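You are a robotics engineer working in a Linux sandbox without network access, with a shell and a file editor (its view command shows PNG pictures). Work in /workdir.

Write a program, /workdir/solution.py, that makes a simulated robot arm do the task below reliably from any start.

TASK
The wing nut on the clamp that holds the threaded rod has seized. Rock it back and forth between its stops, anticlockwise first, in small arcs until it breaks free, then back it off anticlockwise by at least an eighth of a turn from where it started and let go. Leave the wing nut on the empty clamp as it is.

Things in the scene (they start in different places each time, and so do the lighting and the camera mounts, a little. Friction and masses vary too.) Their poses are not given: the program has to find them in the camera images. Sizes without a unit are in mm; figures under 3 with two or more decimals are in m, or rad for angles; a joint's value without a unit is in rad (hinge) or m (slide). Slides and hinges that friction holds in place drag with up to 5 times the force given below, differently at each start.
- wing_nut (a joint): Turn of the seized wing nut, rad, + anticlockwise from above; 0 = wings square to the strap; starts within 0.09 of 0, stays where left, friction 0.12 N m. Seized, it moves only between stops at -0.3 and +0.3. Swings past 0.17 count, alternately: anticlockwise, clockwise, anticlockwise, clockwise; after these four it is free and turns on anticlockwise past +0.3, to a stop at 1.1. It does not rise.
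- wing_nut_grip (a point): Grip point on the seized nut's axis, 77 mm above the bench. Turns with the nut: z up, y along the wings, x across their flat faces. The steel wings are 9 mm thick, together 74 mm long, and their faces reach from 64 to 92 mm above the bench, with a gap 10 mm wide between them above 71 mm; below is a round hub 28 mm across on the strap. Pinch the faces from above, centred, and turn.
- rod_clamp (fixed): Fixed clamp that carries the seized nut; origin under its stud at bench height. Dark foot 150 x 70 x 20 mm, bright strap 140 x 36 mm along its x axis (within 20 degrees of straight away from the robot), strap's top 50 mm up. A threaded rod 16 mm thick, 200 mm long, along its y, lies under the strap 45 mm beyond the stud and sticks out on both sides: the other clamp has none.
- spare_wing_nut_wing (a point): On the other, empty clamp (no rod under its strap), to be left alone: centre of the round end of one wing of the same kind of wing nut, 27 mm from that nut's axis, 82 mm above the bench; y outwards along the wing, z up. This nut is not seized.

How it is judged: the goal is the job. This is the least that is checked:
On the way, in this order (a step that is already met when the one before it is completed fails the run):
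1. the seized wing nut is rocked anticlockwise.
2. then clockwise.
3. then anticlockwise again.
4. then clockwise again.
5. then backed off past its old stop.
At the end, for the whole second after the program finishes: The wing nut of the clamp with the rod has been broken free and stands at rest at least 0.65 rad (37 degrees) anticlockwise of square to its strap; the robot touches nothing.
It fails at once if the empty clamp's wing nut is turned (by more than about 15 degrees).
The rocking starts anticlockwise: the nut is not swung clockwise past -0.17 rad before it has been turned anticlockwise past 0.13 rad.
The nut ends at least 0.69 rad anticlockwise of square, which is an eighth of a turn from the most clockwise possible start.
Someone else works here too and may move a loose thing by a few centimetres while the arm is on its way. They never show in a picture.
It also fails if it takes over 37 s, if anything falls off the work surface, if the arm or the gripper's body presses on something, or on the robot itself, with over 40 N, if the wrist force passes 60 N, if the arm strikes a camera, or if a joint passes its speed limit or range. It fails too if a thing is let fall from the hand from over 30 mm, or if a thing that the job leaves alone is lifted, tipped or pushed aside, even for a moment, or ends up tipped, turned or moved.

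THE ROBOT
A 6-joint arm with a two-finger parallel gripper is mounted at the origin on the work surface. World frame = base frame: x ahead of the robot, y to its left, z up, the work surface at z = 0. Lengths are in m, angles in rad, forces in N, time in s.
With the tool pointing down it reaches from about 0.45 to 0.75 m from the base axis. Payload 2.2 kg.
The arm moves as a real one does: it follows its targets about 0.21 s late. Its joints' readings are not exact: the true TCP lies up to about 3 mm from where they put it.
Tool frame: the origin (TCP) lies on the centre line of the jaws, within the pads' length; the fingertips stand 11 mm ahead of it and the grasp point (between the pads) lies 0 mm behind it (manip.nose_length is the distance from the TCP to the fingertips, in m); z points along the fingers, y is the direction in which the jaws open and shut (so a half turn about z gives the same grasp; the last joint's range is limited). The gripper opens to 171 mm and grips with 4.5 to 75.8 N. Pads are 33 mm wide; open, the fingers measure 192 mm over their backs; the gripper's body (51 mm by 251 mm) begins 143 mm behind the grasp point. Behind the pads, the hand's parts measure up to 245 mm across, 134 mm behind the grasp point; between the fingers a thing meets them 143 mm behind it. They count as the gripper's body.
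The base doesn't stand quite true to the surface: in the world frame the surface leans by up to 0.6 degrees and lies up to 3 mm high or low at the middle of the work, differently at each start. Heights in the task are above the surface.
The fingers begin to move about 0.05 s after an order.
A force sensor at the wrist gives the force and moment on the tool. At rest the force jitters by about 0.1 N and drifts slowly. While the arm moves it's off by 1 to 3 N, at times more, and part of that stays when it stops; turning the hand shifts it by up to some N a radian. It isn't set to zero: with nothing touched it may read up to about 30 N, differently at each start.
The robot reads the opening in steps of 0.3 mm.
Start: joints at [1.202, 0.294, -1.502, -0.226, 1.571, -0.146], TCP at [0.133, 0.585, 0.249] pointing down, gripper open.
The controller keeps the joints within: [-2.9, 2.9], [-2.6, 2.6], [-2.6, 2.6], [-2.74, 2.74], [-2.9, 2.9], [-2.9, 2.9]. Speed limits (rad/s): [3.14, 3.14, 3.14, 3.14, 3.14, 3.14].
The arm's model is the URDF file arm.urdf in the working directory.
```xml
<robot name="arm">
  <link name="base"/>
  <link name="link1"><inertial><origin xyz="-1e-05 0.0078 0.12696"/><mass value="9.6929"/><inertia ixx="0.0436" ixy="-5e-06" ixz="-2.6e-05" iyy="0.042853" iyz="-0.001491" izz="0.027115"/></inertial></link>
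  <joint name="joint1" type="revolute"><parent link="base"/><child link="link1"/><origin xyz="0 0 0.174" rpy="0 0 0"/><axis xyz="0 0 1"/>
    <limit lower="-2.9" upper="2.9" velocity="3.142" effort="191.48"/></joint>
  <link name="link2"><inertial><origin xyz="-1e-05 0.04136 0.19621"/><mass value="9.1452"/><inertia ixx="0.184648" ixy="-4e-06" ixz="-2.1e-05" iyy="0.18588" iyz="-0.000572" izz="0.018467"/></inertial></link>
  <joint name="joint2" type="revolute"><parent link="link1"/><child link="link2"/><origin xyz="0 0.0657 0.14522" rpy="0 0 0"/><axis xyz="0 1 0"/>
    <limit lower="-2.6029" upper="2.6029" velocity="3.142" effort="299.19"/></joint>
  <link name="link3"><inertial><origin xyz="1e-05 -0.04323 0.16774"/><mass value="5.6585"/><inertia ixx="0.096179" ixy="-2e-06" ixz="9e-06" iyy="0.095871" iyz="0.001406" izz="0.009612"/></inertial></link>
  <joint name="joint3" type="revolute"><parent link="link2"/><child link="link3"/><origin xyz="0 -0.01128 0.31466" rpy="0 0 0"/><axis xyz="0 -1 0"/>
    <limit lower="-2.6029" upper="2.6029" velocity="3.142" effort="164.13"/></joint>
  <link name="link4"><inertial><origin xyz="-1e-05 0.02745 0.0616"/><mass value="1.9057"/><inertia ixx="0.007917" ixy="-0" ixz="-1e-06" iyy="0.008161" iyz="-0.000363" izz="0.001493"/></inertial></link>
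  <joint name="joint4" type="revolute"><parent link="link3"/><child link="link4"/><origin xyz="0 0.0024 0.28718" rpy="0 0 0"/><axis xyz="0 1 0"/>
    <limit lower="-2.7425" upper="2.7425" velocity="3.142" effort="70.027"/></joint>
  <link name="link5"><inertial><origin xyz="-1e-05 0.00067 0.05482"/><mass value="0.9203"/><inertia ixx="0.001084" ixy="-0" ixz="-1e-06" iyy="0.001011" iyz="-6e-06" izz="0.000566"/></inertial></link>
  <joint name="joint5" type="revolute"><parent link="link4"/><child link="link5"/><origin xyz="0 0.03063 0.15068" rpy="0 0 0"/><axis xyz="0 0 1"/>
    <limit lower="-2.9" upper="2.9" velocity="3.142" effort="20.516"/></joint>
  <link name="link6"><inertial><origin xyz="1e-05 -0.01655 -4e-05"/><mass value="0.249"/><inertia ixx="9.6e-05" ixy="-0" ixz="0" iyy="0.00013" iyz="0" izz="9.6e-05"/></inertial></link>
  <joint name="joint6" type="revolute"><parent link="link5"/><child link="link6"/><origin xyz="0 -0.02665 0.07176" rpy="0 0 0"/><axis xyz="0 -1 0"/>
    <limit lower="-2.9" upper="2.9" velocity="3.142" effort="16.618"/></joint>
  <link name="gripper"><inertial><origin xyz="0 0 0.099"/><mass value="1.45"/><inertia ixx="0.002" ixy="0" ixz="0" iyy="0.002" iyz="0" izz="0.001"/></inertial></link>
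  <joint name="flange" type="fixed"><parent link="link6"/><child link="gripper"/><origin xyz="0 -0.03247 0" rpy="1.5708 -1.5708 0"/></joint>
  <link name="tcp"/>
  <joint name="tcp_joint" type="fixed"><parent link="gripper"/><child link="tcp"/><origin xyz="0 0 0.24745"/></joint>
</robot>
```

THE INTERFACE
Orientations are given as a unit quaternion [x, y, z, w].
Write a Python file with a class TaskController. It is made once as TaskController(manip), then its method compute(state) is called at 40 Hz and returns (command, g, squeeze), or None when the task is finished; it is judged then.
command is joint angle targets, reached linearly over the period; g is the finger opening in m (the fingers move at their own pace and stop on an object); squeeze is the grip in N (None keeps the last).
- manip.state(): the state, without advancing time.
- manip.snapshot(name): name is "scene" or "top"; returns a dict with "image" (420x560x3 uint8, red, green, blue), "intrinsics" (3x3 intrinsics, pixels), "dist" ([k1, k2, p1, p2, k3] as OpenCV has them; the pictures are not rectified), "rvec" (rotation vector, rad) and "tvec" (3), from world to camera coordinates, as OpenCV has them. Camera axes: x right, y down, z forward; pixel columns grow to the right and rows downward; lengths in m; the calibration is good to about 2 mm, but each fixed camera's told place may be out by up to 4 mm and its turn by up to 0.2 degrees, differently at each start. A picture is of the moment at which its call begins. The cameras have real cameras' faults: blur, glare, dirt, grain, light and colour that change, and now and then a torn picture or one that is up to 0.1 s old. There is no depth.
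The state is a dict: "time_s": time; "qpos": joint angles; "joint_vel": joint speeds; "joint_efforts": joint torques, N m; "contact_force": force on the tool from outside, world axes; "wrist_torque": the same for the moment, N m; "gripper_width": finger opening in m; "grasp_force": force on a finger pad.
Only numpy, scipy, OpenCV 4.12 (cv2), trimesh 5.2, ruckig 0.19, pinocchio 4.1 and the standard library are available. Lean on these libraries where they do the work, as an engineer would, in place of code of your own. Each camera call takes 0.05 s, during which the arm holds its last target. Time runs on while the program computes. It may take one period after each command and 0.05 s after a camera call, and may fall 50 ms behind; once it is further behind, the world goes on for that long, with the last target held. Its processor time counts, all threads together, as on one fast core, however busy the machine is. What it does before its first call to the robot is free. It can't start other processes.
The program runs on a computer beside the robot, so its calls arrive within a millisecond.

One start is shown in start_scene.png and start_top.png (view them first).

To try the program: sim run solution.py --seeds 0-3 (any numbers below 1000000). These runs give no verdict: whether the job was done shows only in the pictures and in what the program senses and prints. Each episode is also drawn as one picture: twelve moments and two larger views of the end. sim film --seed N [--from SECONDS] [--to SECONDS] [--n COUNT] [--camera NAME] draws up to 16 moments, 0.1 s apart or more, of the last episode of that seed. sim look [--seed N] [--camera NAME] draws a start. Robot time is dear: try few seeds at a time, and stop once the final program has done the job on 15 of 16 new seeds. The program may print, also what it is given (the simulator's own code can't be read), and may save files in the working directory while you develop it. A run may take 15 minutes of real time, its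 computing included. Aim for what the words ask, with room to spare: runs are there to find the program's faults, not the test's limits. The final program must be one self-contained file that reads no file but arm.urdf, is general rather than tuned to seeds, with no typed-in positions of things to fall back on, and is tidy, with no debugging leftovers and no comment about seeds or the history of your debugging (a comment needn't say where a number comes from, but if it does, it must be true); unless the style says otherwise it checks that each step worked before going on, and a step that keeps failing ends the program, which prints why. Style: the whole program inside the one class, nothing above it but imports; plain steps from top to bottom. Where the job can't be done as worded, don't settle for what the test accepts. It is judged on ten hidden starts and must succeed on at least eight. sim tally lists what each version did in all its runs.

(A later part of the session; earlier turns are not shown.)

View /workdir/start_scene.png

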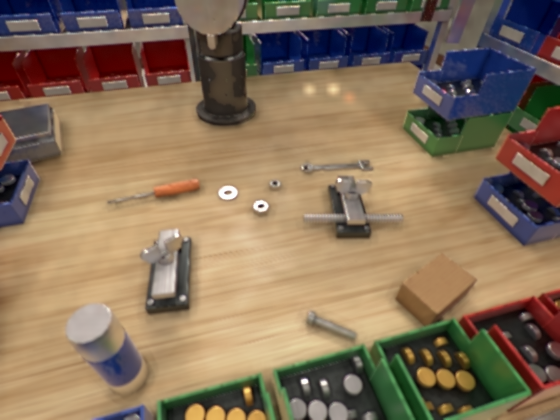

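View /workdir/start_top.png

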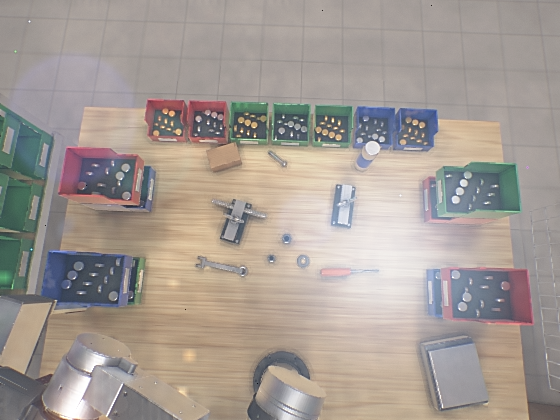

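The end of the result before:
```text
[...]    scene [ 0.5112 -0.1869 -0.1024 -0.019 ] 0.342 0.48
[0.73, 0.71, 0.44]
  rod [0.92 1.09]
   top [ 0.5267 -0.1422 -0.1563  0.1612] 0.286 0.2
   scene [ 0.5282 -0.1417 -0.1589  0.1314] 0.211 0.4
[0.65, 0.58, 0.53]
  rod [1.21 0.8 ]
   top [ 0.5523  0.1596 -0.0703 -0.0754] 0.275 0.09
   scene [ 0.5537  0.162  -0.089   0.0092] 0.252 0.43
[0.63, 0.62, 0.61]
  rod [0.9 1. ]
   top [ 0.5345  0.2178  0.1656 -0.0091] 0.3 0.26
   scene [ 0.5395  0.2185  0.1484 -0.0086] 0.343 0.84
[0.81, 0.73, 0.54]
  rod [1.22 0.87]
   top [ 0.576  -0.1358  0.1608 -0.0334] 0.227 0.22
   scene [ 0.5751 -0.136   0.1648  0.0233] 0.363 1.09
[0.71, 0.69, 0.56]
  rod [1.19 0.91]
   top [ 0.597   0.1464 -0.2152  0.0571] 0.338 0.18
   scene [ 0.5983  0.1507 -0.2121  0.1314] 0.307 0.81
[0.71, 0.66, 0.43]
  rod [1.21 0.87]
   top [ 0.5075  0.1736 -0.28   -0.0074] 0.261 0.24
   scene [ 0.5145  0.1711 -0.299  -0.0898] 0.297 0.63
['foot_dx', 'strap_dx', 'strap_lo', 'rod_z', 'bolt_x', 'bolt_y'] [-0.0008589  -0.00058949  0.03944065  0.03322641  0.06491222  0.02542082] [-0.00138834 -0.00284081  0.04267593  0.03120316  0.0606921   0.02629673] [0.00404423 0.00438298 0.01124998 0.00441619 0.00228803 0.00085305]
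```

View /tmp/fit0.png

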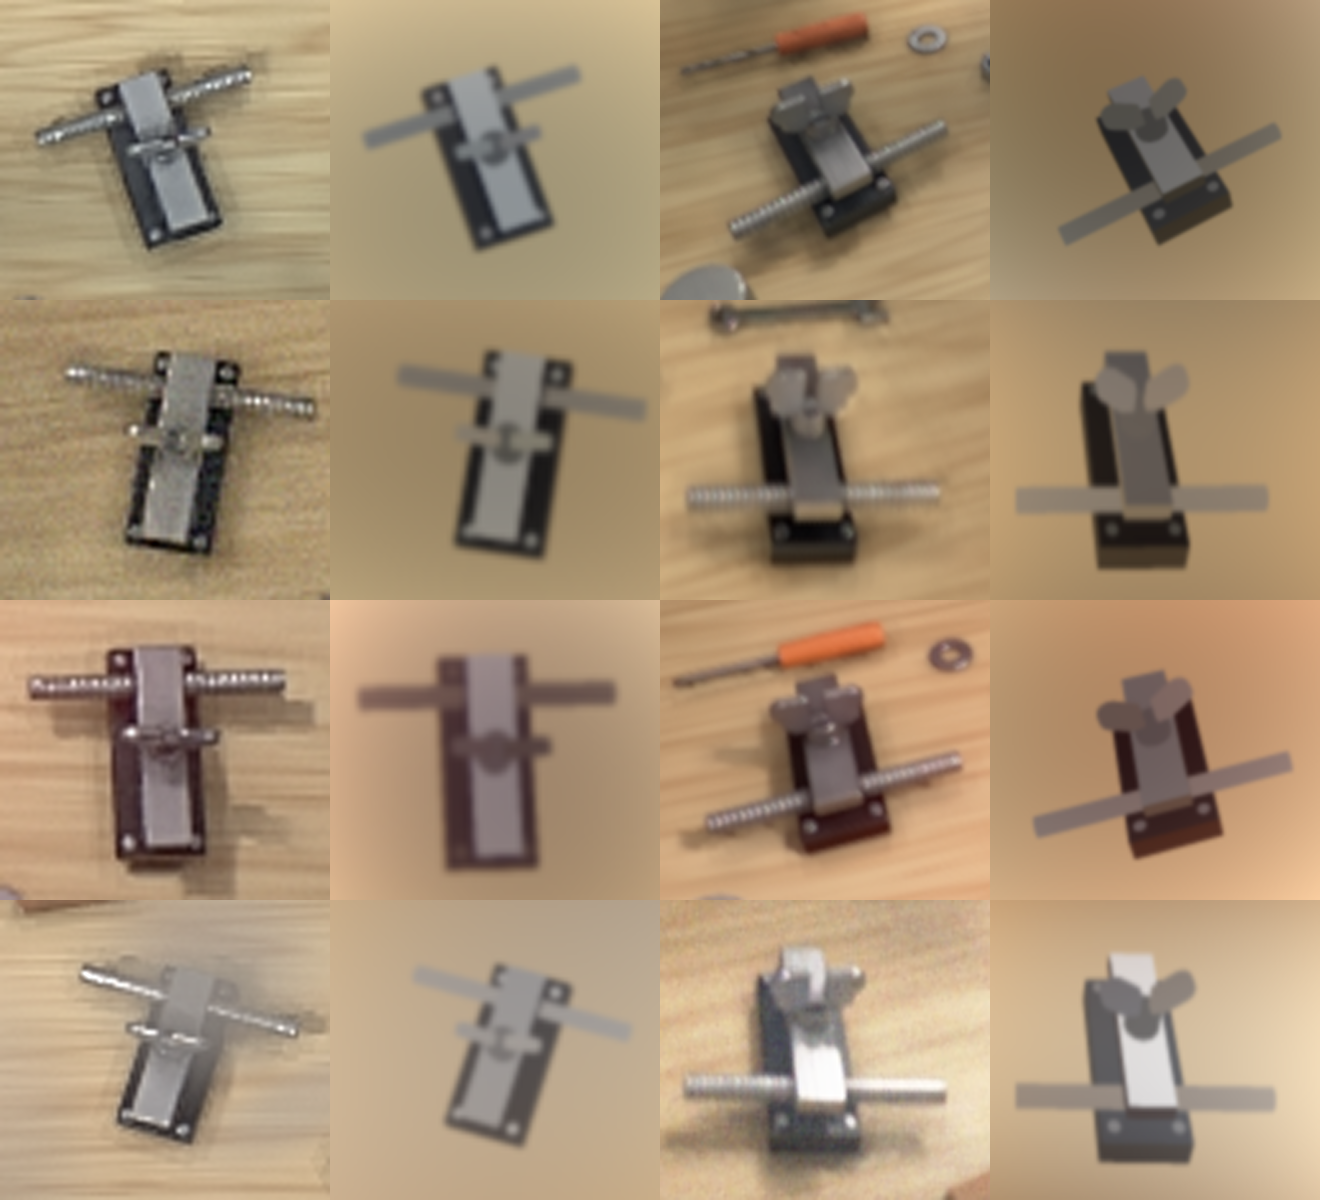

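```bash
cd /workdir; python3 - <<'E'
src=open('dev/vis.py').read().split('def load')[0]
src+='''
import pinocchio as pin, pickle
class TaskController(V):
    def __init__(self,manip):
        self.manip=manip
        self.model=pin.buildModelFromUrdf('arm.urdf'); self.data=self.model.createData(); self.tcp=self.model.getFrameId('tcp')
        self.steps=self.run(); self.g=0.171; self.sq=8; self.log=[]; self.tag=''
    def compute(self,state):
        self.state=state
        try: next(self.steps)
        except StopIteration:
            pickle.dump(self.log,open('data/log.pkl','wb')); return None
        self.log.append((self.tag,state,self.pose.copy(),self.fk(state['qpos'])))
        self.q=self.ik(self.pose,self.q)
        return self.q,self.g,self.sq
    def fk(self,q):
        pin.framesForwardKinematics(self.model,self.data,np.array(q)); T=self.data.oMf[self.tcp]
        return np.array([*T.translation,np.arctan2(T.rotation[1,1],T.rotation[0,1])])
    def ik(self,pose,q):
        R=self.rot(pose[3])@np.array([[0,1,0],[1,0,0],[0,0,-1.]])
        for _ in range(6):
            pin.framesForwardKinematics(self.model,self.data,q); T=self.data.oMf[self.tcp]
            e=np.r_[pose[:3]-T.translation,pin.log3(R@T.rotation.T)]
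            q=q+np.linalg.solve(pin.computeFrameJacobian(self.model,self.data,q,self.tcp,pin.LOCAL_WORLD_ALIGNED),e)
        return q
    def move(self,goal,T):
        pol=lambda p:np.array([np.hypot(p[0],p[1]),np.arctan2(p[1],p[0]),p[2],p[3]])
        a,b=pol(self.pose),pol(goal)
        for s in np.linspace(0,1,int(T*40)+1)[1:]:
            r,t,z,y=a+(b-a)*s*s*(3-2*s); self.pose=np.array([r*np.cos(t),r*np.sin(t),z,y]); yield
    def wait(self,T):
        for _ in range(int(T*40)): yield
    def run(self):
        self.q=np.array(self.state['qpos']); self.pose=self.fk(self.q); print(self.pose)
        d={}
        for n in('top','scene'):
            ss=[self.manip.snapshot(n) for _ in range(3)]
            d[n]={k:np.array(x,float) for k,x in ss[0].items()}; d[n]['image']=np.median([s['image'] for s in ss],0).astype('u1')
        c=self.candidates(d['top']); res=[]
        for p,s in c[:2]:
            roi=self.window(d['top'],p); e=[np.mean(self.resid(d['top'],roi,[*p,0],r,self.G)**2) for r in(0,1)]; res.append(e[1]/e[0])
        p=c[int(np.argmin(res))][0]; xs=[]
        for n in d:
            roi=self.window(d[n],p); xs.append(self.gn(lambda x:self.resid(d[n],roi,x,1,self.G),[*p,0],np.array([.001,.001,.015,.05]))[0])
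        print(xs); x,y,yaw,nut=np.mean(xs,0)
        yield
        self.g=0.045
        yield from self.move(np.r_[self.pose[:2],.33,self.pose[3]],.7)
        a=yaw+np.pi*np.round((self.pose[3]-1.2-yaw)/np.pi)
        yield from self.move([x,y,.33,a],2)
        yield from self.move([x,y,.12,a],1.3); print(self.q)
        self.tag='down'
        yield from self.move([x,y,.083,a],1)
        yield from self.wait(.6)
        f0=np.array(self.state['contact_force'])
        self.tag='close'; self.g=0
        yield from self.wait(1)
        self.tag='centre'
        def comply():
            f=(self.state['contact_force']-f0)[:2]
            self.pose[:2]+=np.clip(f*0.0002,-.004,.004)/40
        for _ in range(100): comply(); yield
        self.tag='sq'; self.sq=35
        for _ in range(40): comply(); yield
        for tag,dd in(('x',[.001,0,0,0]),('y',[0,.001,0,0])):
            self.tag=tag; p=self.pose.copy()
            yield from self.move(p+dd,.3); yield from self.wait(.5)
            yield from self.move(p-dd,.3); yield from self.wait(.5)
            yield from self.move(p,.3); yield from self.wait(.3)
        m0=self.state['wrist_torque'][2]
        for goal in(.33,-.33,.33,-.33,1.0):
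            self.tag=f'turn{goal}'; sg=np.sign(a+goal-self.pose[3])
            while sg*(a+goal-self.pose[3])>0 and -sg*(self.state['wrist_torque'][2]-m0)<1.2:
                self.pose[3]+=sg*.35/40; comply(); yield
            for _ in range(12): comply(); yield
        self.tag='open'; self.g=.045
        yield from self.wait(.7)
        yield from self.move(self.pose+[0,0,.12,0],1)
'''
open('dev/exp.py','w').write(src)
E
cat > dev/show.py <<'E'
import pickle,sys,numpy as np
np.set_printoptions(suppress=True,linewidth=200,formatter={'float':lambda x:f'{x:7.2f}'})
L=pickle.load(open(sys.argv[1],'rb')); n=int(sys.argv[2])
i0=max(i for i,l in enumerate(L) if l[0]=='down'); s0=L[i0][1]; p0=L[i0][2]
sc=np.array([1e3,1e3,1e3,100])
w=lambda d:np.r_[d[:3],(d[3]+np.pi)%(2*np.pi)-np.pi]
for tag,s,p,m in L[::n]:
    if tag: print(f"{s['time_s']:5.2f} {tag:9s}",w(p-p0)*sc,w(m-p0)*sc,s['contact_force']-s0['contact_force'],s['wrist_torque']-s0['wrist_torque'],f"{s['gripper_width']*1e3:.1f} {s['grasp_force']:.1f}")
E
sim run dev/exp.py --seeds 0; python3 dev/show.py data/log.pkl 5; ls pics
```

```text
seed 0: ran (30.32 s, 0.53 s of it while the program computed)
  peaks (forces smoothed over 0.04 s; joint_speed as a share of its limit): {'wrist_N': 15.14, 'joint_speed': 0.26}
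  printed:
    [ 0.13176179  0.5830703   0.24357751 -0.2228489 ]
    [array([ 0.56759475,  0.15490889, -0.30236885,  0.06523005]), array([ 0.5601247 ,  0.15475741, -0.27970651,  0.04178717])]
    [ 0.11787095  0.42925033 -1.81345511 -0.67191248  1.57079487 -1.16189136]
seed 0 drawn, picture: /workdir/pics/film_13_0.png
1 run
 4.95 down      [   0.00    0.00   35.41    0.00] [  -0.96    0.56   43.63    0.13] [   0.06    0.09   -0.94] [   0.00    0.01   -0.00] 45.1 0.0
 5.08 down      [   0.00    0.00   31.22    0.00] [   0.22    0.51   39.44    0.10] [   0.13   -0.30   -0.04] [  -0.01    0.00    0.01] 45.1 0.0
 5.20 down      [   0.00    0.00   25.29    0.00] [   0.88    0.37   36.07    0.06] [   0.01   -0.43    0.22] [  -0.00    0.00    0.00] 45.1 0.0
 5.33 down      [   0.00    0.00   18.50    0.00] [   0.50    0.17   30.42    0.03] [   0.03    0.02   -0.16] [   0.00    0.00   -0.00] 45.1 0.0
 5.45 down      [   0.00    0.00   11.71    0.00] [   0.27    0.07   23.90    0.02] [  -0.12   -0.12    0.44] [  -0.01   -0.00    0.00] 45.1 0.0
 5.58 down      [   0.00    0.00    5.78    0.00] [   0.11    0.02   17.04    0.01] [  -0.10    0.01    0.35] [  -0.01    0.00    0.00] 45.1 0.0
 5.70 down      [   0.00    0.00    1.59    0.00] [  -0.01   -0.01   10.57    0.01] [   0.01   -0.17    0.24] [  -0.00   -0.00    0.00] 45.1 0.0
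 5.83 down      [   0.00    0.00    0.00    0.00] [  -0.10   -0.02    5.24    0.01] [   0.12   -0.22    0.05] [   0.01   -0.01   -0.01] 45.1 0.0
 5.95 down      [   0.00    0.00    0.00    0.00] [  -0.16   -0.04    1.88    0.01] [   0.34   -0.13    0.02] [   0.00    0.01   -0.00] 45.1 0.0
 6.08 down      [   0.00    0.00    0.00    0.00] [   0.09    0.01    0.85    0.01] [   0.03    0.08    0.18] [   0.00   -0.00   -0.00] 45.1 0.0
 6.20 down      [   0.00    0.00    0.00    0.00] [   0.23    0.02    0.59    0.01] [   0.09    0.06    0.23] [  -0.00    0.00    0.01] 45.1 0.0
 6.33 down      [   0.00    0.00    0.00    0.00] [   0.15    0.01    0.33    0.01] [   0.03   -0.10    0.23] [   0.01   -0.00    0.01] 45.1 0.0
 6.45 close     [   0.00    0.00    0.00    0.00] [   0.10    0.00    0.18    0.01] [   0.07    0.09    0.14] [   0.00   -0.01    0.00] 45.1 0.0
 6.58 close     [   0.00    0.00    0.00    0.00] [   0.06   -0.00    0.10    0.01] [  -0.00   -0.01    0.14] [  -0.01    0.01   -0.01] 39.9 0.0
 6.70 close     [   0.00    0.00    0.00    0.00] [   0.03   -0.00    0.05    0.01] [   0.06    0.04    0.22] [   0.00    0.00   -0.00] 25.1 0.0
 6.83 close     [   0.00    0.00    0.00    0.00] [   0.29   -0.11    0.14    0.07] [   6.09    1.84   -5.71] [  -0.02   -1.58    0.15] 10.7 9.8
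 6.95 close     [   0.00    0.00    0.00    0.00] [   0.31   -0.13    0.11    0.08] [   3.39    0.09   -2.54] [   0.01   -0.93    0.25] 10.7 8.1
 7.08 close     [   0.00    0.00    0.00    0.00] [   0.32   -0.13    0.10    0.04] [   3.30    0.06   -2.29] [   0.03   -0.89    0.26] 10.7 8.1
 7.20 close     [   0.00    0.00    0.00    0.00] [   0.31   -0.13    0.10    0.02] [   3.22    0.14   -2.31] [   0.03   -0.88    0.25] 10.7 8.1
 7.33 close     [   0.00    0.00    0.00    0.00] [   0.31   -0.13    0.10    0.01] [   3.65    0.13   -2.20] [   0.04   -0.97    0.25] 10.7 8.1
 7.45 centre    [   0.02   -0.00    0.00    0.00] [   0.31   -0.13    0.10   -0.00] [   3.79    0.04   -2.20] [   0.04   -1.00    0.25] 10.7 8.1
 7.58 centre    [   0.12    0.00    0.00    0.00] [   0.30   -0.13    0.10   -0.01] [   4.29    0.20   -2.39] [   0.06   -1.17    0.26] 10.7 8.1
 7.70 centre    [   0.23    0.00    0.00    0.00] [   0.29   -0.14    0.10   -0.01] [   4.83    0.22   -2.50] [   0.08   -1.32    0.26] 10.7 8.1
 7.83 centre    [   0.35    0.01    0.00    0.00] [   0.29   -0.14    0.09   -0.01] [   4.71    0.26   -1.57] [   0.07   -1.28    0.27] 10.7 8.1
 7.95 centre    [   0.46    0.01    0.00    0.00] [   0.30   -0.14    0.08   -0.01] [   4.54    0.25   -0.43] [   0.07   -1.22    0.26] 10.7 8.1
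 8.07 centre    [   0.56    0.01    0.00    0.00] [   0.31   -0.13    0.06   -0.01] [   3.35    0.10    1.09] [  -0.00   -0.87    0.26] 10.7 8.1
 8.20 centre    [   0.61    0.01    0.00    0.00] [   0.35   -0.13    0.05   -0.01] [   1.37   -0.39    2.94] [  -0.11   -0.33    0.26] 10.7 8.1
 8.32 centre    [   0.61   -0.01    0.00    0.00] [   0.37   -0.12    0.02   -0.00] [  -0.46   -0.91    4.72] [  -0.20    0.17    0.25] 10.7 8.1
 8.45 centre    [   0.58   -0.04    0.00    0.00] [   0.40   -0.12    0.01   -0.00] [  -1.77   -0.91    6.12] [  -0.27    0.54    0.25] 10.7 8.1
 8.57 centre    [   0.53   -0.06    0.00    0.00] [   0.40   -0.12    0.02   -0.00] [  -1.84   -1.06    6.03] [  -0.26    0.55    0.25] 10.7 8.1
 8.70 centre    [   0.48   -0.09    0.00    0.00] [   0.40   -0.12    0.01   -0.00] [  -1.76   -0.96    6.00] [  -0.27    0.55    0.25] 10.7 8.1
 8.82 centre    [   0.44   -0.12    0.00    0.00] [   0.40   -0.12    0.01   -0.00] [  -1.88   -1.02    6.04] [  -0.26    0.55    0.25] 10.7 8.1
 8.95 centre    [   0.39   -0.15    0.00    0.00] [   0.40   -0.12    0.01   -0.00] [  -1.91   -0.92    6.08] [  -0.27    0.55    0.24] 10.7 8.1
 9.07 centre    [   0.34   -0.17    0.00    0.00] [   0.40   -0.12    0.02   -0.00] [  -1.79   -1.00    6.07] [  -0.27    0.56    0.25] 10.7 8.1
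 9.20 centre    [   0.29   -0.20    0.00    0.00] [   0.40   -0.11    0.01   -0.00] [  -1.84   -0.99    6.01] [  -0.27    0.55    0.25] 10.7 8.1
 9.32 centre    [   0.24   -0.23    0.00    0.00] [   0.40   -0.11    0.01   -0.00] [  -1.87   -0.95    6.04] [  -0.27    0.55    0.25] 10.7 8.1
 9.45 centre    [   0.20   -0.25    0.00    0.00] [   0.40   -0.12    0.01   -0.00] [  -1.84   -1.00    6.00] [  -0.27    0.55    0.25] 10.7 8.1
 9.57 centre    [   0.15   -0.28    0.00    0.00] [   0.40   -0.12    0.01   -0.00] [  -1.82   -1.01    6.02] [  -0.27    0.54    0.26] 10.7 8.1
 9.70 centre    [   0.10   -0.31    0.00    0.00] [   0.40   -0.12    0.01   -0.00] [  -1.79   -1.04    6.14] [  -0.27    0.53    0.25] 10.7 8.1
 9.82 centre    [   0.06   -0.34    0.00    0.00] [   0.40   -0.12    0.01   -0.01] [  -1.33   -0.94    6.11] [  -0.23    0.43    0.26] 10.7 8.1
 9.95 sq        [   0.03   -0.36    0.00    0.00] [   0.39   -0.12    0.01   -0.01] [  -1.17   -0.79    6.38] [  -0.21    0.37    0.25] 10.7 8.1
10.07 sq        [  -0.01   -0.37    0.00    0.00] [   0.38    0.06    0.03   -0.06] [  -1.29   -0.68    6.52] [  -0.10    0.40    0.13] 8.9 35.0
10.20 sq        [  -0.03   -0.39    0.00    0.00] [   0.38    0.06    0.02   -0.06] [  -1.01   -0.72    6.72] [  -0.10    0.34    0.13] 8.9 35.0
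10.32 sq        [  -0.06   -0.41    0.00    0.00] [   0.37    0.06    0.02   -0.06] [  -0.80   -0.56    6.81] [  -0.09    0.29    0.12] 8.9 35.0
10.45 sq        [  -0.08   -0.42    0.00    0.00] [   0.37    0.06    0.02   -0.06] [  -0.64   -0.45    6.74] [  -0.06    0.26    0.13] 8.9 35.0
10.57 sq        [  -0.09   -0.44    0.00    0.00] [   0.38    0.06    0.03   -0.07] [  -0.71   -0.46    6.86] [  -0.05    0.26    0.13] 8.9 35.0
10.70 sq        [  -0.10   -0.45    0.00    0.00] [   0.37    0.06    0.03   -0.07] [   0.11   -0.30    6.09] [  -0.03    0.08    0.13] 8.9 35.0
10.82 sq        [  -0.10   -0.46    0.00    0.00] [   0.37    0.05    0.03   -0.07] [   0.10   -0.35    5.99] [  -0.01    0.05    0.13] 8.9 35.0
10.95 x         [  -0.08   -0.46    0.00    0.00] [   0.36    0.05    0.03   -0.07] [   0.17   -0.24    5.98] [  -0.01    0.04    0.14] 8.9 35.0
11.07 x         [   0.40   -0.46    0.00    0.00] [   0.36    0.05    0.03   -0.07] [   0.09   -0.19    5.91] [  -0.00    0.03    0.14] 8.9 35.0
11.20 x         [   0.88   -0.46    0.00    0.00] [   0.37    0.05    0.03   -0.07] [   0.15   -0.18    6.03] [   0.00    0.05    0.15] 8.9 35.0
11.32 x         [   0.90   -0.46    0.00    0.00] [   0.38    0.05    0.03   -0.07] [  -1.43   -0.32    5.98] [  -0.04    0.45    0.15] 8.9 35.0
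11.45 x         [   0.90   -0.46    0.00    0.00] [   0.40    0.05    0.03   -0.07] [  -3.29   -0.61    7.45] [  -0.12    0.98    0.14] 8.9 35.0
11.57 x         [   0.90   -0.46    0.00    0.00] [   0.41    0.06    0.02   -0.07] [  -4.01   -0.80    8.22] [  -0.15    1.20    0.15] 8.9 35.0
11.70 x         [   0.90   -0.46    0.00    0.00] [   0.42    0.06    0.02   -0.07] [  -4.21   -0.82    8.24] [  -0.16    1.26    0.13] 8.9 35.0
11.82 x         [   0.38   -0.46    0.00    0.00] [   0.41    0.06    0.01   -0.07] [  -4.13   -0.79    8.55] [  -0.17    1.28    0.14] 8.9 35.0
11.95 x         [  -0.79   -0.46    0.00    0.00] [   0.42    0.06    0.01   -0.07] [  -4.23   -0.83    8.31] [  -0.16    1.28    0.14] 8.9 35.0
12.07 x         [  -1.10   -0.46    0.00    0.00] [   0.35    0.04    0.04   -0.08] [   1.22    0.15    4.80] [   0.08   -0.26    0.16] 8.9 35.0
12.20 x         [  -1.10   -0.46    0.00    0.00] [   0.25    0.03    0.09   -0.08] [   9.64    1.28   -3.24] [   0.43   -2.68    0.18] 8.9 35.0
12.32 x         [  -1.10   -0.46    0.00    0.00] [   0.22    0.02    0.10   -0.09] [  12.24    1.83   -5.94] [   0.56   -3.45    0.18] 8.9 35.0
12.45 x         [  -1.10   -0.46    0.00    0.00] [   0.21    0.03    0.11   -0.09] [  12.94    1.85   -6.47] [   0.59   -3.64    0.19] 8.9 35.0
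12.57 x         [  -1.02   -0.46    0.00    0.00] [   0.21    0.03    0.11   -0.09] [  13.29    1.92   -6.65] [   0.59   -3.72    0.18] 8.9 35.0
12.70 x         [  -0.47   -0.46    0.00    0.00] [   0.21    0.02    0.11   -0.09] [  13.33    2.00   -6.79] [   0.60   -3.72    0.19] 8.9 35.0
12.82 x         [  -0.10   -0.46    0.00    0.00] [   0.21    0.02    0.11   -0.09] [  13.21    2.04   -6.68] [   0.60   -3.70    0.19] 8.9 35.0
12.95 x         [  -0.10   -0.46    0.00    0.00] [   0.23    0.02    0.11   -0.09] [  11.27    1.77   -6.65] [   0.54   -3.19    0.19] 8.9 35.0
13.07 x         [  -0.10   -0.46    0.00    0.00] [   0.24    0.02    0.10   -0.09] [   9.84    1.51   -5.21] [   0.47   -2.74    0.19] 8.9 35.0
13.20 y         [  -0.10   -0.31    0.00    0.00] [   0.25    0.03    0.10   -0.09] [   9.22    1.45   -4.47] [   0.44   -2.58    0.18] 8.9 35.0
13.32 y         [  -0.10    0.28    0.00    0.00] [   0.25    0.03    0.09   -0.09] [   8.67    1.25   -4.18] [   0.43   -2.44    0.19] 8.9 35.0
13.45 y         [  -0.10    0.54    0.00    0.00] [   0.27    0.03    0.09   -0.09] [   7.36    1.19   -2.82] [   0.38   -2.09    0.19] 8.9 35.0
13.57 y         [  -0.10    0.54    0.00    0.00] [   0.28    0.04    0.08   -0.10] [   6.69    0.53   -2.14] [   0.24   -1.86    0.21] 8.9 35.0
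13.70 y         [  -0.10    0.54    0.00    0.00] [   0.28    0.05    0.08   -0.10] [   6.47    0.27   -1.79] [   0.16   -1.78    0.22] 8.9 35.0
13.82 y         [  -0.10    0.54    0.00    0.00] [   0.29    0.05    0.08   -0.11] [   6.30    0.16   -1.61] [   0.13   -1.75    0.24] 8.9 35.0
13.95 y         [  -0.10    0.50    0.00    0.00] [   0.29    0.05    0.08   -0.11] [   6.19    0.17   -1.63] [   0.11   -1.74    0.23] 8.9 35.0
14.07 y         [  -0.10   -0.46    0.00    0.00] [   0.29    0.05    0.08   -0.11] [   6.30    0.09   -1.70] [   0.11   -1.73    0.24] 8.9 35.0
14.20 y         [  -0.10   -1.42    0.00    0.00] [   0.28    0.05    0.07   -0.11] [   6.30    0.22   -1.66] [   0.12   -1.73    0.23] 8.9 35.0
14.32 y         [  -0.10   -1.46    0.00    0.00] [   0.30    0.02    0.07   -0.08] [   5.02    1.49   -0.57] [   0.40   -1.37    0.16] 8.9 35.0
14.45 y         [  -0.10   -1.46    0.00    0.00] [   0.31   -0.01    0.07   -0.06] [   4.54    2.11    0.31] [   0.57   -1.25    0.11] 8.9 35.0
14.57 y         [  -0.10   -1.46    0.00    0.00] [   0.31   -0.02    0.06   -0.05] [   5.00    2.67    0.82] [   0.71   -1.36    0.08] 8.9 35.0
14.70 y         [  -0.10   -1.46    0.00    0.00] [   0.31   -0.03    0.06   -0.04] [   5.00    2.70    0.92] [   0.74   -1.36    0.07] 8.9 35.0
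14.82 y         [  -0.10   -1.20    0.00    0.00] [   0.31   -0.02    0.06   -0.04] [   4.98    2.86    0.86] [   0.75   -1.35    0.07] 8.9 35.0
14.95 y         [  -0.10   -0.62    0.00    0.00] [   0.31   -0.02    0.06   -0.04] [   4.91    2.82    0.75] [   0.76   -1.35    0.07] 8.9 35.0
15.07 y         [  -0.10   -0.46    0.00    0.00] [   0.31   -0.03    0.07   -0.04] [   4.95    2.80    0.85] [   0.75   -1.36    0.08] 8.9 35.0
15.20 y         [  -0.10   -0.46    0.00    0.00] [   0.30   -0.02    0.06   -0.06] [   5.17    2.36    0.57] [   0.68   -1.44    0.11] 8.9 35.0
15.32 y         [  -0.10   -0.46    0.00    0.00] [   0.30   -0.01    0.07   -0.06] [   5.44    2.26    0.43] [   0.63   -1.49    0.12] 8.9 35.0
15.45 turn0.33  [   0.04   -0.41    0.00    4.37] [   0.30   -0.01    0.07   -0.00] [   5.59    2.36    0.46] [   0.63   -1.50   -0.01] 8.9 35.0
15.57 turn0.33  [   0.17   -0.35    0.00    8.75] [   0.31   -0.02    0.07    1.71] [   5.54    2.23    0.44] [   0.67   -1.54   -0.51] 8.9 35.0
15.70 turn0.33  [   0.32   -0.29    0.00   13.13] [   0.33   -0.03    0.07    5.11] [   5.91    2.71   -0.10] [   0.70   -1.64   -0.53] 8.9 35.0
15.82 turn0.33  [   0.46   -0.22    0.00   17.50] [   0.37   -0.03    0.08    9.13] [   5.51    2.68   -0.97] [   0.69   -1.58   -0.53] 8.9 35.0
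15.95 turn0.33  [   0.59   -0.16    0.00   21.88] [   0.41   -0.02    0.08   13.38] [   5.04    2.74   -0.98] [   0.67   -1.49   -0.53] 8.9 35.0
16.07 turn0.33  [   0.69   -0.11    0.00   26.25] [   0.45   -0.02    0.07   17.73] [   3.69    1.95    0.49] [   0.58   -1.13   -0.50] 8.9 35.0
16.20 turn0.33  [   0.76   -0.07    0.00   30.62] [   0.51   -0.02    0.06   22.09] [   2.56    1.50    1.05] [   0.50   -0.84   -0.49] 8.9 35.0
16.32 turn0.33  [   0.81   -0.03    0.00   33.25] [   0.55   -0.01    0.05   26.45] [   1.56    1.50    2.24] [   0.43   -0.61   -0.52] 8.9 35.0
16.45 turn0.33  [   0.83    0.00    0.00   33.25] [   0.58    0.00    0.05   30.07] [   0.43    1.92    2.87] [   0.42   -0.39   -0.69] 8.9 35.0
16.57 turn0.33  [   0.82    0.07    0.00   33.25] [   0.59    0.10    0.04   31.79] [  -1.00    2.65    4.62] [   0.33    0.16   -1.04] 8.9 35.0
16.70 turn-0.33 [   0.78    0.13    0.00   28.87] [   0.60    0.13    0.03   32.41] [  -2.41    2.59    6.01] [   0.25    0.56   -1.12] 8.9 35.0
16.82 turn-0.33 [   0.72    0.19    0.00   24.50] [   0.61    0.11    0.04   31.07] [  -1.90    2.34    5.77] [   0.13    0.36   -0.29] 8.9 35.0
16.95 turn-0.33 [   0.67    0.19    0.00   20.12] [   0.59    0.08    0.03   28.28] [  -1.96   -0.58    5.71] [   0.20    0.43    0.52] 8.9 35.0
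17.07 turn-0.33 [   0.62    0.18    0.00   15.75] [   0.56    0.08    0.02   24.28] [  -2.13   -0.51    6.45] [   0.15    0.54    0.53] 8.9 35.0
17.20 turn-0.33 [   0.55    0.17    0.00   11.38] [   0.55    0.08    0.02   20.04] [  -2.69   -0.75    6.66] [   0.11    0.71    0.52] 8.9 35.0
17.32 turn-0.33 [   0.47    0.15    0.00    7.00] [   0.52    0.08    0.02   15.70] [  -3.62   -0.52    7.29] [   0.09    0.91    0.52] 8.9 35.0
17.45 turn-0.33 [   0.37    0.13    0.00    2.63] [   0.49    0.09    0.02   11.35] [  -4.13   -0.81    7.82] [   0.06    1.11    0.53] 8.9 35.0
17.57 turn-0.33 [   0.26    0.11    0.00   -1.75] [   0.47    0.10    0.01    6.98] [  -4.66   -0.48    8.25] [   0.04    1.29    0.53] 8.9 35.0
17.70 turn-0.33 [   0.14    0.10    0.00   -6.12] [   0.44    0.10    0.01    2.61] [  -5.06   -0.72    9.27] [   0.03    1.40    0.52] 8.9 35.0
17.82 turn-0.33 [   0.02    0.08    0.00  -10.50] [   0.41    0.11    0.01   -1.77] [  -4.13   -0.75    9.99] [   0.04    1.34    0.52] 8.9 35.0
17.95 turn-0.33 [  -0.08    0.07    0.00  -14.87] [   0.36    0.12    0.00   -6.14] [  -3.37   -0.10    9.80] [   0.08    1.09    0.53] 8.9 35.0
18.07 turn-0.33 [  -0.14    0.06    0.00  -19.25] [   0.33    0.12    0.02  -10.52] [  -1.77   -0.03    8.43] [   0.14    0.69    0.52] 8.9 35.0
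18.20 turn-0.33 [  -0.18    0.04    0.00  -23.62] [   0.28    0.13    0.01  -14.89] [  -1.43   -0.69    7.39] [   0.16    0.53    0.53] 8.9 35.0
18.32 turn-0.33 [  -0.20    0.03    0.00  -28.00] [   0.24    0.15    0.01  -19.28] [  -0.52   -0.19    7.75] [   0.17    0.44    0.49] 8.9 35.0
18.45 turn-0.33 [  -0.22    0.03    0.00  -32.38] [   0.23    0.15    0.02  -23.65] [  -0.79   -0.21    7.65] [   0.19    0.46    0.52] 8.9 35.0
18.57 turn-0.33 [  -0.23    0.02    0.00  -33.25] [   0.19    0.17    0.02  -27.95] [  -0.63   -0.07    7.56] [   0.22    0.42    0.52] 8.9 35.0
18.70 turn-0.33 [  -0.25    0.02    0.00  -33.25] [   0.17    0.18    0.02  -30.70] [  -0.16   -0.24    7.12] [   0.22    0.40    0.51] 8.9 35.0
18.82 turn0.33  [  -0.25    0.01    0.00  -31.50] [   0.18    0.17    0.02  -31.60] [   0.19   -0.11    6.57] [   0.19    0.22    0.93] 8.9 35.0
18.95 turn0.33  [  -0.24    0.00    0.00  -27.12] [   0.18    0.17    0.02  -31.34] [   0.31   -0.23    6.48] [   0.16    0.20    0.88] 8.9 35.0
19.07 turn0.33  [  -0.26   -0.00    0.00  -22.75] [   0.18    0.17    0.02  -29.68] [  -0.93    0.22    7.59] [   0.35    0.59   -0.52] 8.9 35.0
19.20 turn0.33  [  -0.27    0.00    0.00  -18.37] [   0.20    0.16    0.02  -25.96] [  -0.50    0.44    7.55] [   0.35    0.40   -0.51] 8.9 35.0
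19.32 turn0.33  [  -0.27    0.01    0.00  -14.00] [   0.22    0.14    0.02  -21.82] [   0.16    0.35    6.49] [   0.35    0.23   -0.52] 8.9 35.0
19.45 turn0.33  [  -0.27    0.02    0.00   -9.62] [   0.24    0.13    0.03  -17.53] [   0.39    0.80    6.27] [   0.36    0.06   -0.51] 8.9 35.0
19.57 turn0.33  [  -0.25    0.03    0.00   -5.25] [   0.27    0.12    0.03  -13.19] [   1.16    0.62    5.74] [   0.37   -0.07   -0.52] 8.9 35.0
19.70 turn0.33  [  -0.22    0.05    0.00   -0.88] [   0.29    0.11    0.04   -8.83] [   1.43    0.58    4.90] [   0.39   -0.24   -0.52] 8.9 35.0
19.82 turn0.33  [  -0.19    0.07    0.00    3.50] [   0.31    0.10    0.04   -4.46] [   1.64    0.66    4.40] [   0.42   -0.41   -0.51] 8.9 35.0
19.95 turn0.33  [  -0.14    0.08    0.00    7.87] [   0.34    0.09    0.04   -0.09] [   2.17    0.56    4.14] [   0.44   -0.58   -0.52] 8.9 35.0
20.07 turn0.33  [  -0.08    0.10    0.00   12.25] [   0.37    0.09    0.05    4.28] [   3.01    1.15    3.19] [   0.48   -0.77   -0.52] 8.9 35.0
20.20 turn0.33  [   0.00    0.12    0.00   16.62] [   0.39    0.08    0.05    8.65] [   3.30    0.89    2.96] [   0.50   -0.94   -0.52] 8.9 35.0
20.32 turn0.33  [   0.09    0.14    0.00   21.00] [   0.42    0.07    0.05   13.02] [   4.01    1.22    2.07] [   0.53   -1.14   -0.52] 8.9 35.0
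20.45 turn0.33  [   0.19    0.17    0.00   25.38] [   0.44    0.07    0.06   17.39] [   4.09    1.47    1.67] [   0.56   -1.30   -0.53] 8.9 35.0
20.57 turn0.33  [   0.30    0.20    0.00   29.75] [   0.47    0.06    0.06   21.78] [   4.99    1.24    0.93] [   0.60   -1.49   -0.49] 8.9 35.0
20.70 turn0.33  [   0.42    0.23    0.00   33.25] [   0.50    0.06    0.06   26.14] [   4.72    1.34   -0.16] [   0.59   -1.45   -0.52] 8.9 35.0
20.82 turn0.33  [   0.51    0.25    0.00   33.25] [   0.54    0.07    0.06   30.05] [   3.17    0.96    0.86] [   0.55   -1.17   -0.51] 8.9 35.0
20.95 turn0.33  [   0.57    0.30    0.00   33.25] [   0.55    0.14    0.06   31.85] [   1.93    2.56    2.00] [   0.44   -0.72   -0.92] 8.9 35.0
21.07 turn-0.33 [   0.61    0.37    0.00   29.75] [   0.55    0.17    0.05   32.59] [   1.33    2.60    2.73] [   0.32   -0.48   -1.02] 8.9 35.0
21.20 turn-0.33 [   0.63    0.43    0.00   25.38] [   0.57    0.16    0.05   31.59] [   0.47    2.64    3.49] [   0.12   -0.39   -0.48] 8.9 35.0
21.32 turn-0.33 [   0.63    0.43    0.00   21.00] [   0.58    0.10    0.04   28.84] [  -0.55   -0.74    4.75] [   0.16    0.02    0.53] 8.9 35.0
21.45 turn-0.33 [   0.61    0.41    0.00   16.62] [   0.55    0.11    0.03   24.84] [  -1.07   -0.91    5.28] [   0.07    0.17    0.53] 8.9 35.0
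21.57 turn-0.33 [   0.57    0.38    0.00   12.25] [   0.53    0.11    0.03   20.63] [  -1.52   -0.69    5.75] [   0.01    0.32    0.53] 8.9 35.0
21.70 turn-0.33 [   0.52    0.36    0.00    7.87] [   0.51    0.11    0.03   16.31] [  -2.18   -1.26    6.46] [  -0.02    0.51    0.52] 8.9 35.0
21.82 turn-0.33 [   0.46    0.33    0.00    3.50] [   0.48    0.12    0.02   11.96] [  -2.04   -1.19    7.06] [  -0.04    0.71    0.53] 8.9 35.0
21.95 turn-0.33 [   0.39    0.30    0.00   -0.88] [   0.46    0.12    0.02    7.59] [  -3.02   -1.09    7.84] [  -0.06    0.89    0.53] 8.9 35.0
22.07 turn-0.33 [   0.30    0.27    0.00   -5.25] [   0.43    0.12    0.02    3.22] [  -3.52   -1.53    8.57] [  -0.09    1.07    0.52] 8.9 35.0
22.20 turn-0.33 [   0.21    0.23    0.00   -9.62] [   0.41    0.13    0.01   -1.15] [  -4.05   -1.32    8.68] [  -0.11    1.25    0.51] 8.9 35.0
22.32 turn-0.33 [   0.10    0.19    0.00  -14.00] [   0.38    0.14    0.01   -5.51] [  -4.33   -1.30    9.44] [  -0.15    1.42    0.52] 8.9 35.0
22.45 turn-0.33 [  -0.02    0.16    0.00  -18.37] [   0.35    0.15    0.00   -9.89] [  -4.27   -1.27   10.13] [  -0.13    1.39    0.52] 8.9 35.0
22.57 turn-0.33 [  -0.12    0.12    0.00  -22.75] [   0.32    0.16    0.00  -14.26] [  -4.05   -1.31   10.54] [  -0.12    1.28    0.52] 8.9 35.0
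22.70 turn-0.33 [  -0.20    0.09    0.00  -27.12] [   0.26    0.17    0.01  -18.64] [  -2.07   -0.89    8.89] [  -0.05    0.79    0.50] 8.9 35.0
22.82 turn-0.33 [  -0.23    0.06    0.00  -31.50] [   0.24    0.18    0.02  -23.01] [  -0.45   -0.40    7.68] [   0.05    0.44    0.50] 8.9 35.0
22.95 turn-0.33 [  -0.23    0.04    0.00  -33.25] [   0.20    0.19    0.02  -27.38] [  -0.49   -0.67    7.76] [   0.04    0.36    0.50] 8.9 35.0
23.07 turn-0.33 [  -0.24    0.02    0.00  -33.25] [   0.18    0.20    0.02  -30.55] [  -0.02   -1.13    7.60] [   0.04    0.32    0.50] 8.9 35.0
23.20 turn1.0   [  -0.23   -0.01    0.00  -32.38] [   0.19    0.19    0.02  -31.67] [   0.27   -0.86    6.79] [   0.01    0.14    0.96] 8.9 35.0
23.32 turn1.0   [  -0.22   -0.03    0.00  -28.00] [   0.19    0.19    0.02  -31.80] [   0.41   -0.88    6.81] [   0.01    0.14    0.99] 8.9 35.0
23.45 turn1.0   [  -0.22   -0.05    0.00  -23.62] [   0.18    0.20    0.01  -30.32] [  -0.50   -0.49    7.90] [   0.12    0.45   -0.36] 8.9 35.0
23.57 turn1.0   [  -0.23   -0.07    0.00  -19.25] [   0.19    0.18    0.01  -26.95] [   0.22   -0.64    7.49] [   0.10    0.35   -0.50] 8.9 35.0
23.70 turn1.0   [  -0.23   -0.08    0.00  -14.87] [   0.22    0.16    0.02  -22.88] [  -0.23   -0.50    7.31] [   0.12    0.22   -0.49] 8.9 35.0
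23.82 turn1.0   [  -0.21   -0.09    0.00  -10.50] [   0.24    0.15    0.02  -18.61] [   1.22   -0.37    6.74] [   0.16    0.05   -0.50] 8.9 35.0
23.95 turn1.0   [  -0.19   -0.11    0.00   -6.12] [   0.26    0.14    0.02  -14.27] [   1.40   -0.45    5.94] [   0.16   -0.06   -0.50] 8.9 35.0
24.07 turn1.0   [  -0.16   -0.11    0.00   -1.75] [   0.29    0.13    0.03   -9.90] [   1.47    0.05    4.90] [   0.17   -0.24   -0.50] 8.9 35.0
24.20 turn1.0   [  -0.12   -0.12    0.00    2.63] [   0.31    0.12    0.03   -5.53] [   1.94   -0.25    5.10] [   0.19   -0.40   -0.50] 8.9 35.0
24.32 turn1.0   [  -0.06   -0.13    0.00    7.00] [   0.34    0.11    0.04   -1.16] [   2.35   -0.25    4.97] [   0.21   -0.57   -0.49] 8.9 35.0
24.45 turn1.0   [   0.00   -0.13    0.00   11.38] [   0.36    0.11    0.04    3.22] [   2.48   -0.30    3.91] [   0.25   -0.74   -0.50] 8.9 35.0
24.57 turn1.0   [   0.08   -0.14    0.00   15.75] [   0.39    0.10    0.04    7.59] [   3.43    0.20    3.40] [   0.30   -0.90   -0.50] 8.9 35.0
24.70 turn1.0   [   0.16   -0.13    0.00   20.12] [   0.42    0.09    0.05   11.96] [   3.39    0.35    2.67] [   0.34   -1.06   -0.50] 8.9 35.0
24.82 turn1.0   [   0.25   -0.12    0.00   24.50] [   0.44    0.08    0.05   16.34] [   4.13    0.51    1.74] [   0.38   -1.25   -0.50] 8.9 35.0
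24.95 turn1.0   [   0.36   -0.11    0.00   28.87] [   0.47    0.08    0.06   20.71] [   4.73    0.57    1.46] [   0.42   -1.43   -0.50] 8.9 35.0
25.07 turn1.0   [   0.47   -0.10    0.00   33.25] [   0.50    0.08    0.06   25.08] [   4.72    0.55    0.82] [   0.43   -1.41   -0.49] 8.9 35.0
25.20 turn1.0   [   0.57   -0.09    0.00   37.62] [   0.53    0.08    0.06   29.46] [   4.28    0.38    0.55] [   0.42   -1.38   -0.49] 8.9 35.0
25.32 turn1.0   [   0.66   -0.09    0.00   42.00] [   0.58    0.09    0.06   33.84] [   2.36    0.34    1.89] [   0.37   -0.94   -0.49] 8.9 35.0
25.45 turn1.0   [   0.70   -0.09    0.00   46.38] [   0.62    0.09    0.05   38.22] [   1.45    0.15    2.48] [   0.34   -0.64   -0.49] 8.9 35.0
25.57 turn1.0   [   0.73   -0.10    0.00   50.75] [   0.66    0.10    0.05   42.59] [   1.11   -0.17    2.85] [   0.31   -0.49   -0.50] 8.9 35.0
25.70 turn1.0   [   0.74   -0.10    0.00   55.12] [   0.69    0.11    0.05   46.97] [   0.45   -0.20    3.26] [   0.31   -0.49   -0.49] 8.9 35.0
25.82 turn1.0   [   0.75   -0.10    0.00   59.50] [   0.72    0.11    0.04   51.35] [   0.54   -0.11    2.88] [   0.34   -0.52   -0.49] 8.9 35.0
25.95 turn1.0   [   0.77   -0.11    0.00   63.87] [   0.75    0.12    0.05   55.72] [   0.98    0.05    3.00] [   0.35   -0.57   -0.49] 8.9 35.0
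26.07 turn1.0   [   0.79   -0.11    0.00   68.25] [   0.78    0.13    0.05   60.10] [   0.89   -0.12    2.69] [   0.37   -0.63   -0.48] 8.9 35.0
26.20 turn1.0   [   0.81   -0.12    0.00   72.62] [   0.80    0.14    0.05   64.47] [   0.70   -0.22    1.91] [   0.39   -0.69   -0.48] 8.9 35.0
26.32 turn1.0   [   0.83   -0.12    0.00   77.00] [   0.84    0.15    0.05   68.85] [   0.87   -0.05    2.15] [   0.41   -0.72   -0.47] 8.9 35.0
26.45 turn1.0   [   0.85   -0.13    0.00   81.37] [   0.86    0.16    0.06   73.23] [   1.10   -0.12    1.98] [   0.42   -0.77   -0.47] 8.9 35.0
26.57 turn1.0   [   0.88   -0.13    0.00   85.75] [   0.89    0.17    0.06   77.60] [   1.06   -0.08    1.89] [   0.45   -0.79   -0.46] 8.9 35.0
26.70 turn1.0   [   0.90   -0.12    0.00   90.13] [   0.92    0.18    0.06   81.98] [   0.90    0.35    1.69] [   0.47   -0.82   -0.47] 8.9 35.0
26.82 turn1.0   [   0.92   -0.13    0.00   94.50] [   0.94    0.20    0.06   86.36] [   0.52   -0.15    1.67] [   0.48   -0.84   -0.46] 8.9 35.0
26.95 turn1.0   [   0.93   -0.13    0.00   98.88] [   0.97    0.22    0.06   90.73] [   0.85    0.08    1.55] [   0.52   -0.87   -0.46] 8.9 35.0
27.07 turn1.0   [   0.95   -0.13    0.00  100.63] [   0.99    0.24    0.06   95.10] [   1.41    0.07    1.43] [   0.54   -0.92   -0.45] 8.9 35.0
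27.20 turn1.0   [   0.98   -0.13    0.00  100.63] [   1.01    0.25    0.06   98.34] [   0.97    0.09    1.39] [   0.58   -0.99   -0.44] 8.9 35.0
27.32 open      [   1.01   -0.12    0.00  100.63] [   1.02    0.24    0.06   99.78] [   1.56    0.73    1.21] [   0.66   -1.04   -0.44] 8.9 35.0
27.45 open      [   1.01   -0.12    0.00  100.63] [  -0.46   -0.21   -1.28  100.60] [  -2.44   -0.54   -0.25] [   0.18    0.09    0.05] 14.1 0.0
27.57 open      [   1.01   -0.12    0.00  100.63] [  -0.07   -0.30   -0.99  100.67] [  -1.92   -0.50    0.98] [   0.17    0.02    0.05] 28.9 0.0
27.70 open      [   1.01   -0.12    0.00  100.63] [  -0.28   -0.40   -1.31  100.67] [  -2.28   -0.57   -0.09] [   0.18    0.06    0.05] 42.7 0.0
27.82 open      [   1.01   -0.12    0.00  100.63] [   0.30   -0.34   -0.85  100.66] [  -2.33   -0.64    0.06] [   0.18    0.06    0.05] 44.7 0.0
27.95 open      [   1.01   -0.12    0.00  100.63] [   0.53   -0.26   -0.65  100.66] [  -2.19   -0.71    0.29] [   0.18    0.06    0.06] 45.1 0.0
28.07 open      [   1.01   -0.12    1.92  100.63] [   0.68   -0.21   -0.54  100.66] [  -2.25   -0.59    0.41] [   0.17    0.06    0.05] 45.1 0.0
28.20 open      [   1.01   -0.12   12.48  100.63] [   0.77   -0.21    0.22  100.65] [  -2.28   -0.53   -0.49] [   0.18    0.04    0.06] 45.1 0.0
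28.32 open      [   1.01   -0.12   29.79  100.63] [   0.23   -0.28    5.29  100.65] [  -2.27   -0.38   -0.67] [   0.18    0.07    0.05] 45.1 0.0
28.45 open      [   1.01   -0.12   51.03  100.63] [   0.84   -0.20   18.06  100.65] [  -2.75   -0.76   -0.39] [   0.18    0.05    0.05] 45.1 0.0
28.57 open      [   1.01   -0.12   73.40  100.63] [   1.28   -0.14   35.79  100.65] [  -1.54   -0.65   -0.64] [   0.18    0.06    0.05] 45.1 0.0
28.70 open      [   1.01   -0.12   94.08  100.63] [   1.67   -0.08   56.62  100.66] [  -1.92   -0.60    0.73] [   0.17    0.06    0.05] 45.1 0.0
28.82 open      [   1.01   -0.12  110.26  100.63] [   2.02   -0.03   78.09  100.66] [  -2.41   -1.58    0.01] [   0.17    0.06    0.05] 45.1 0.0
28.95 open      [   1.01   -0.12  119.13  100.63] [   2.21    0.00   97.35  100.66] [  -2.08    0.02    0.82] [   0.18    0.06    0.05] 45.1 0.0
film_13_0.png
```

View /workdir/pics/film_13_0.png

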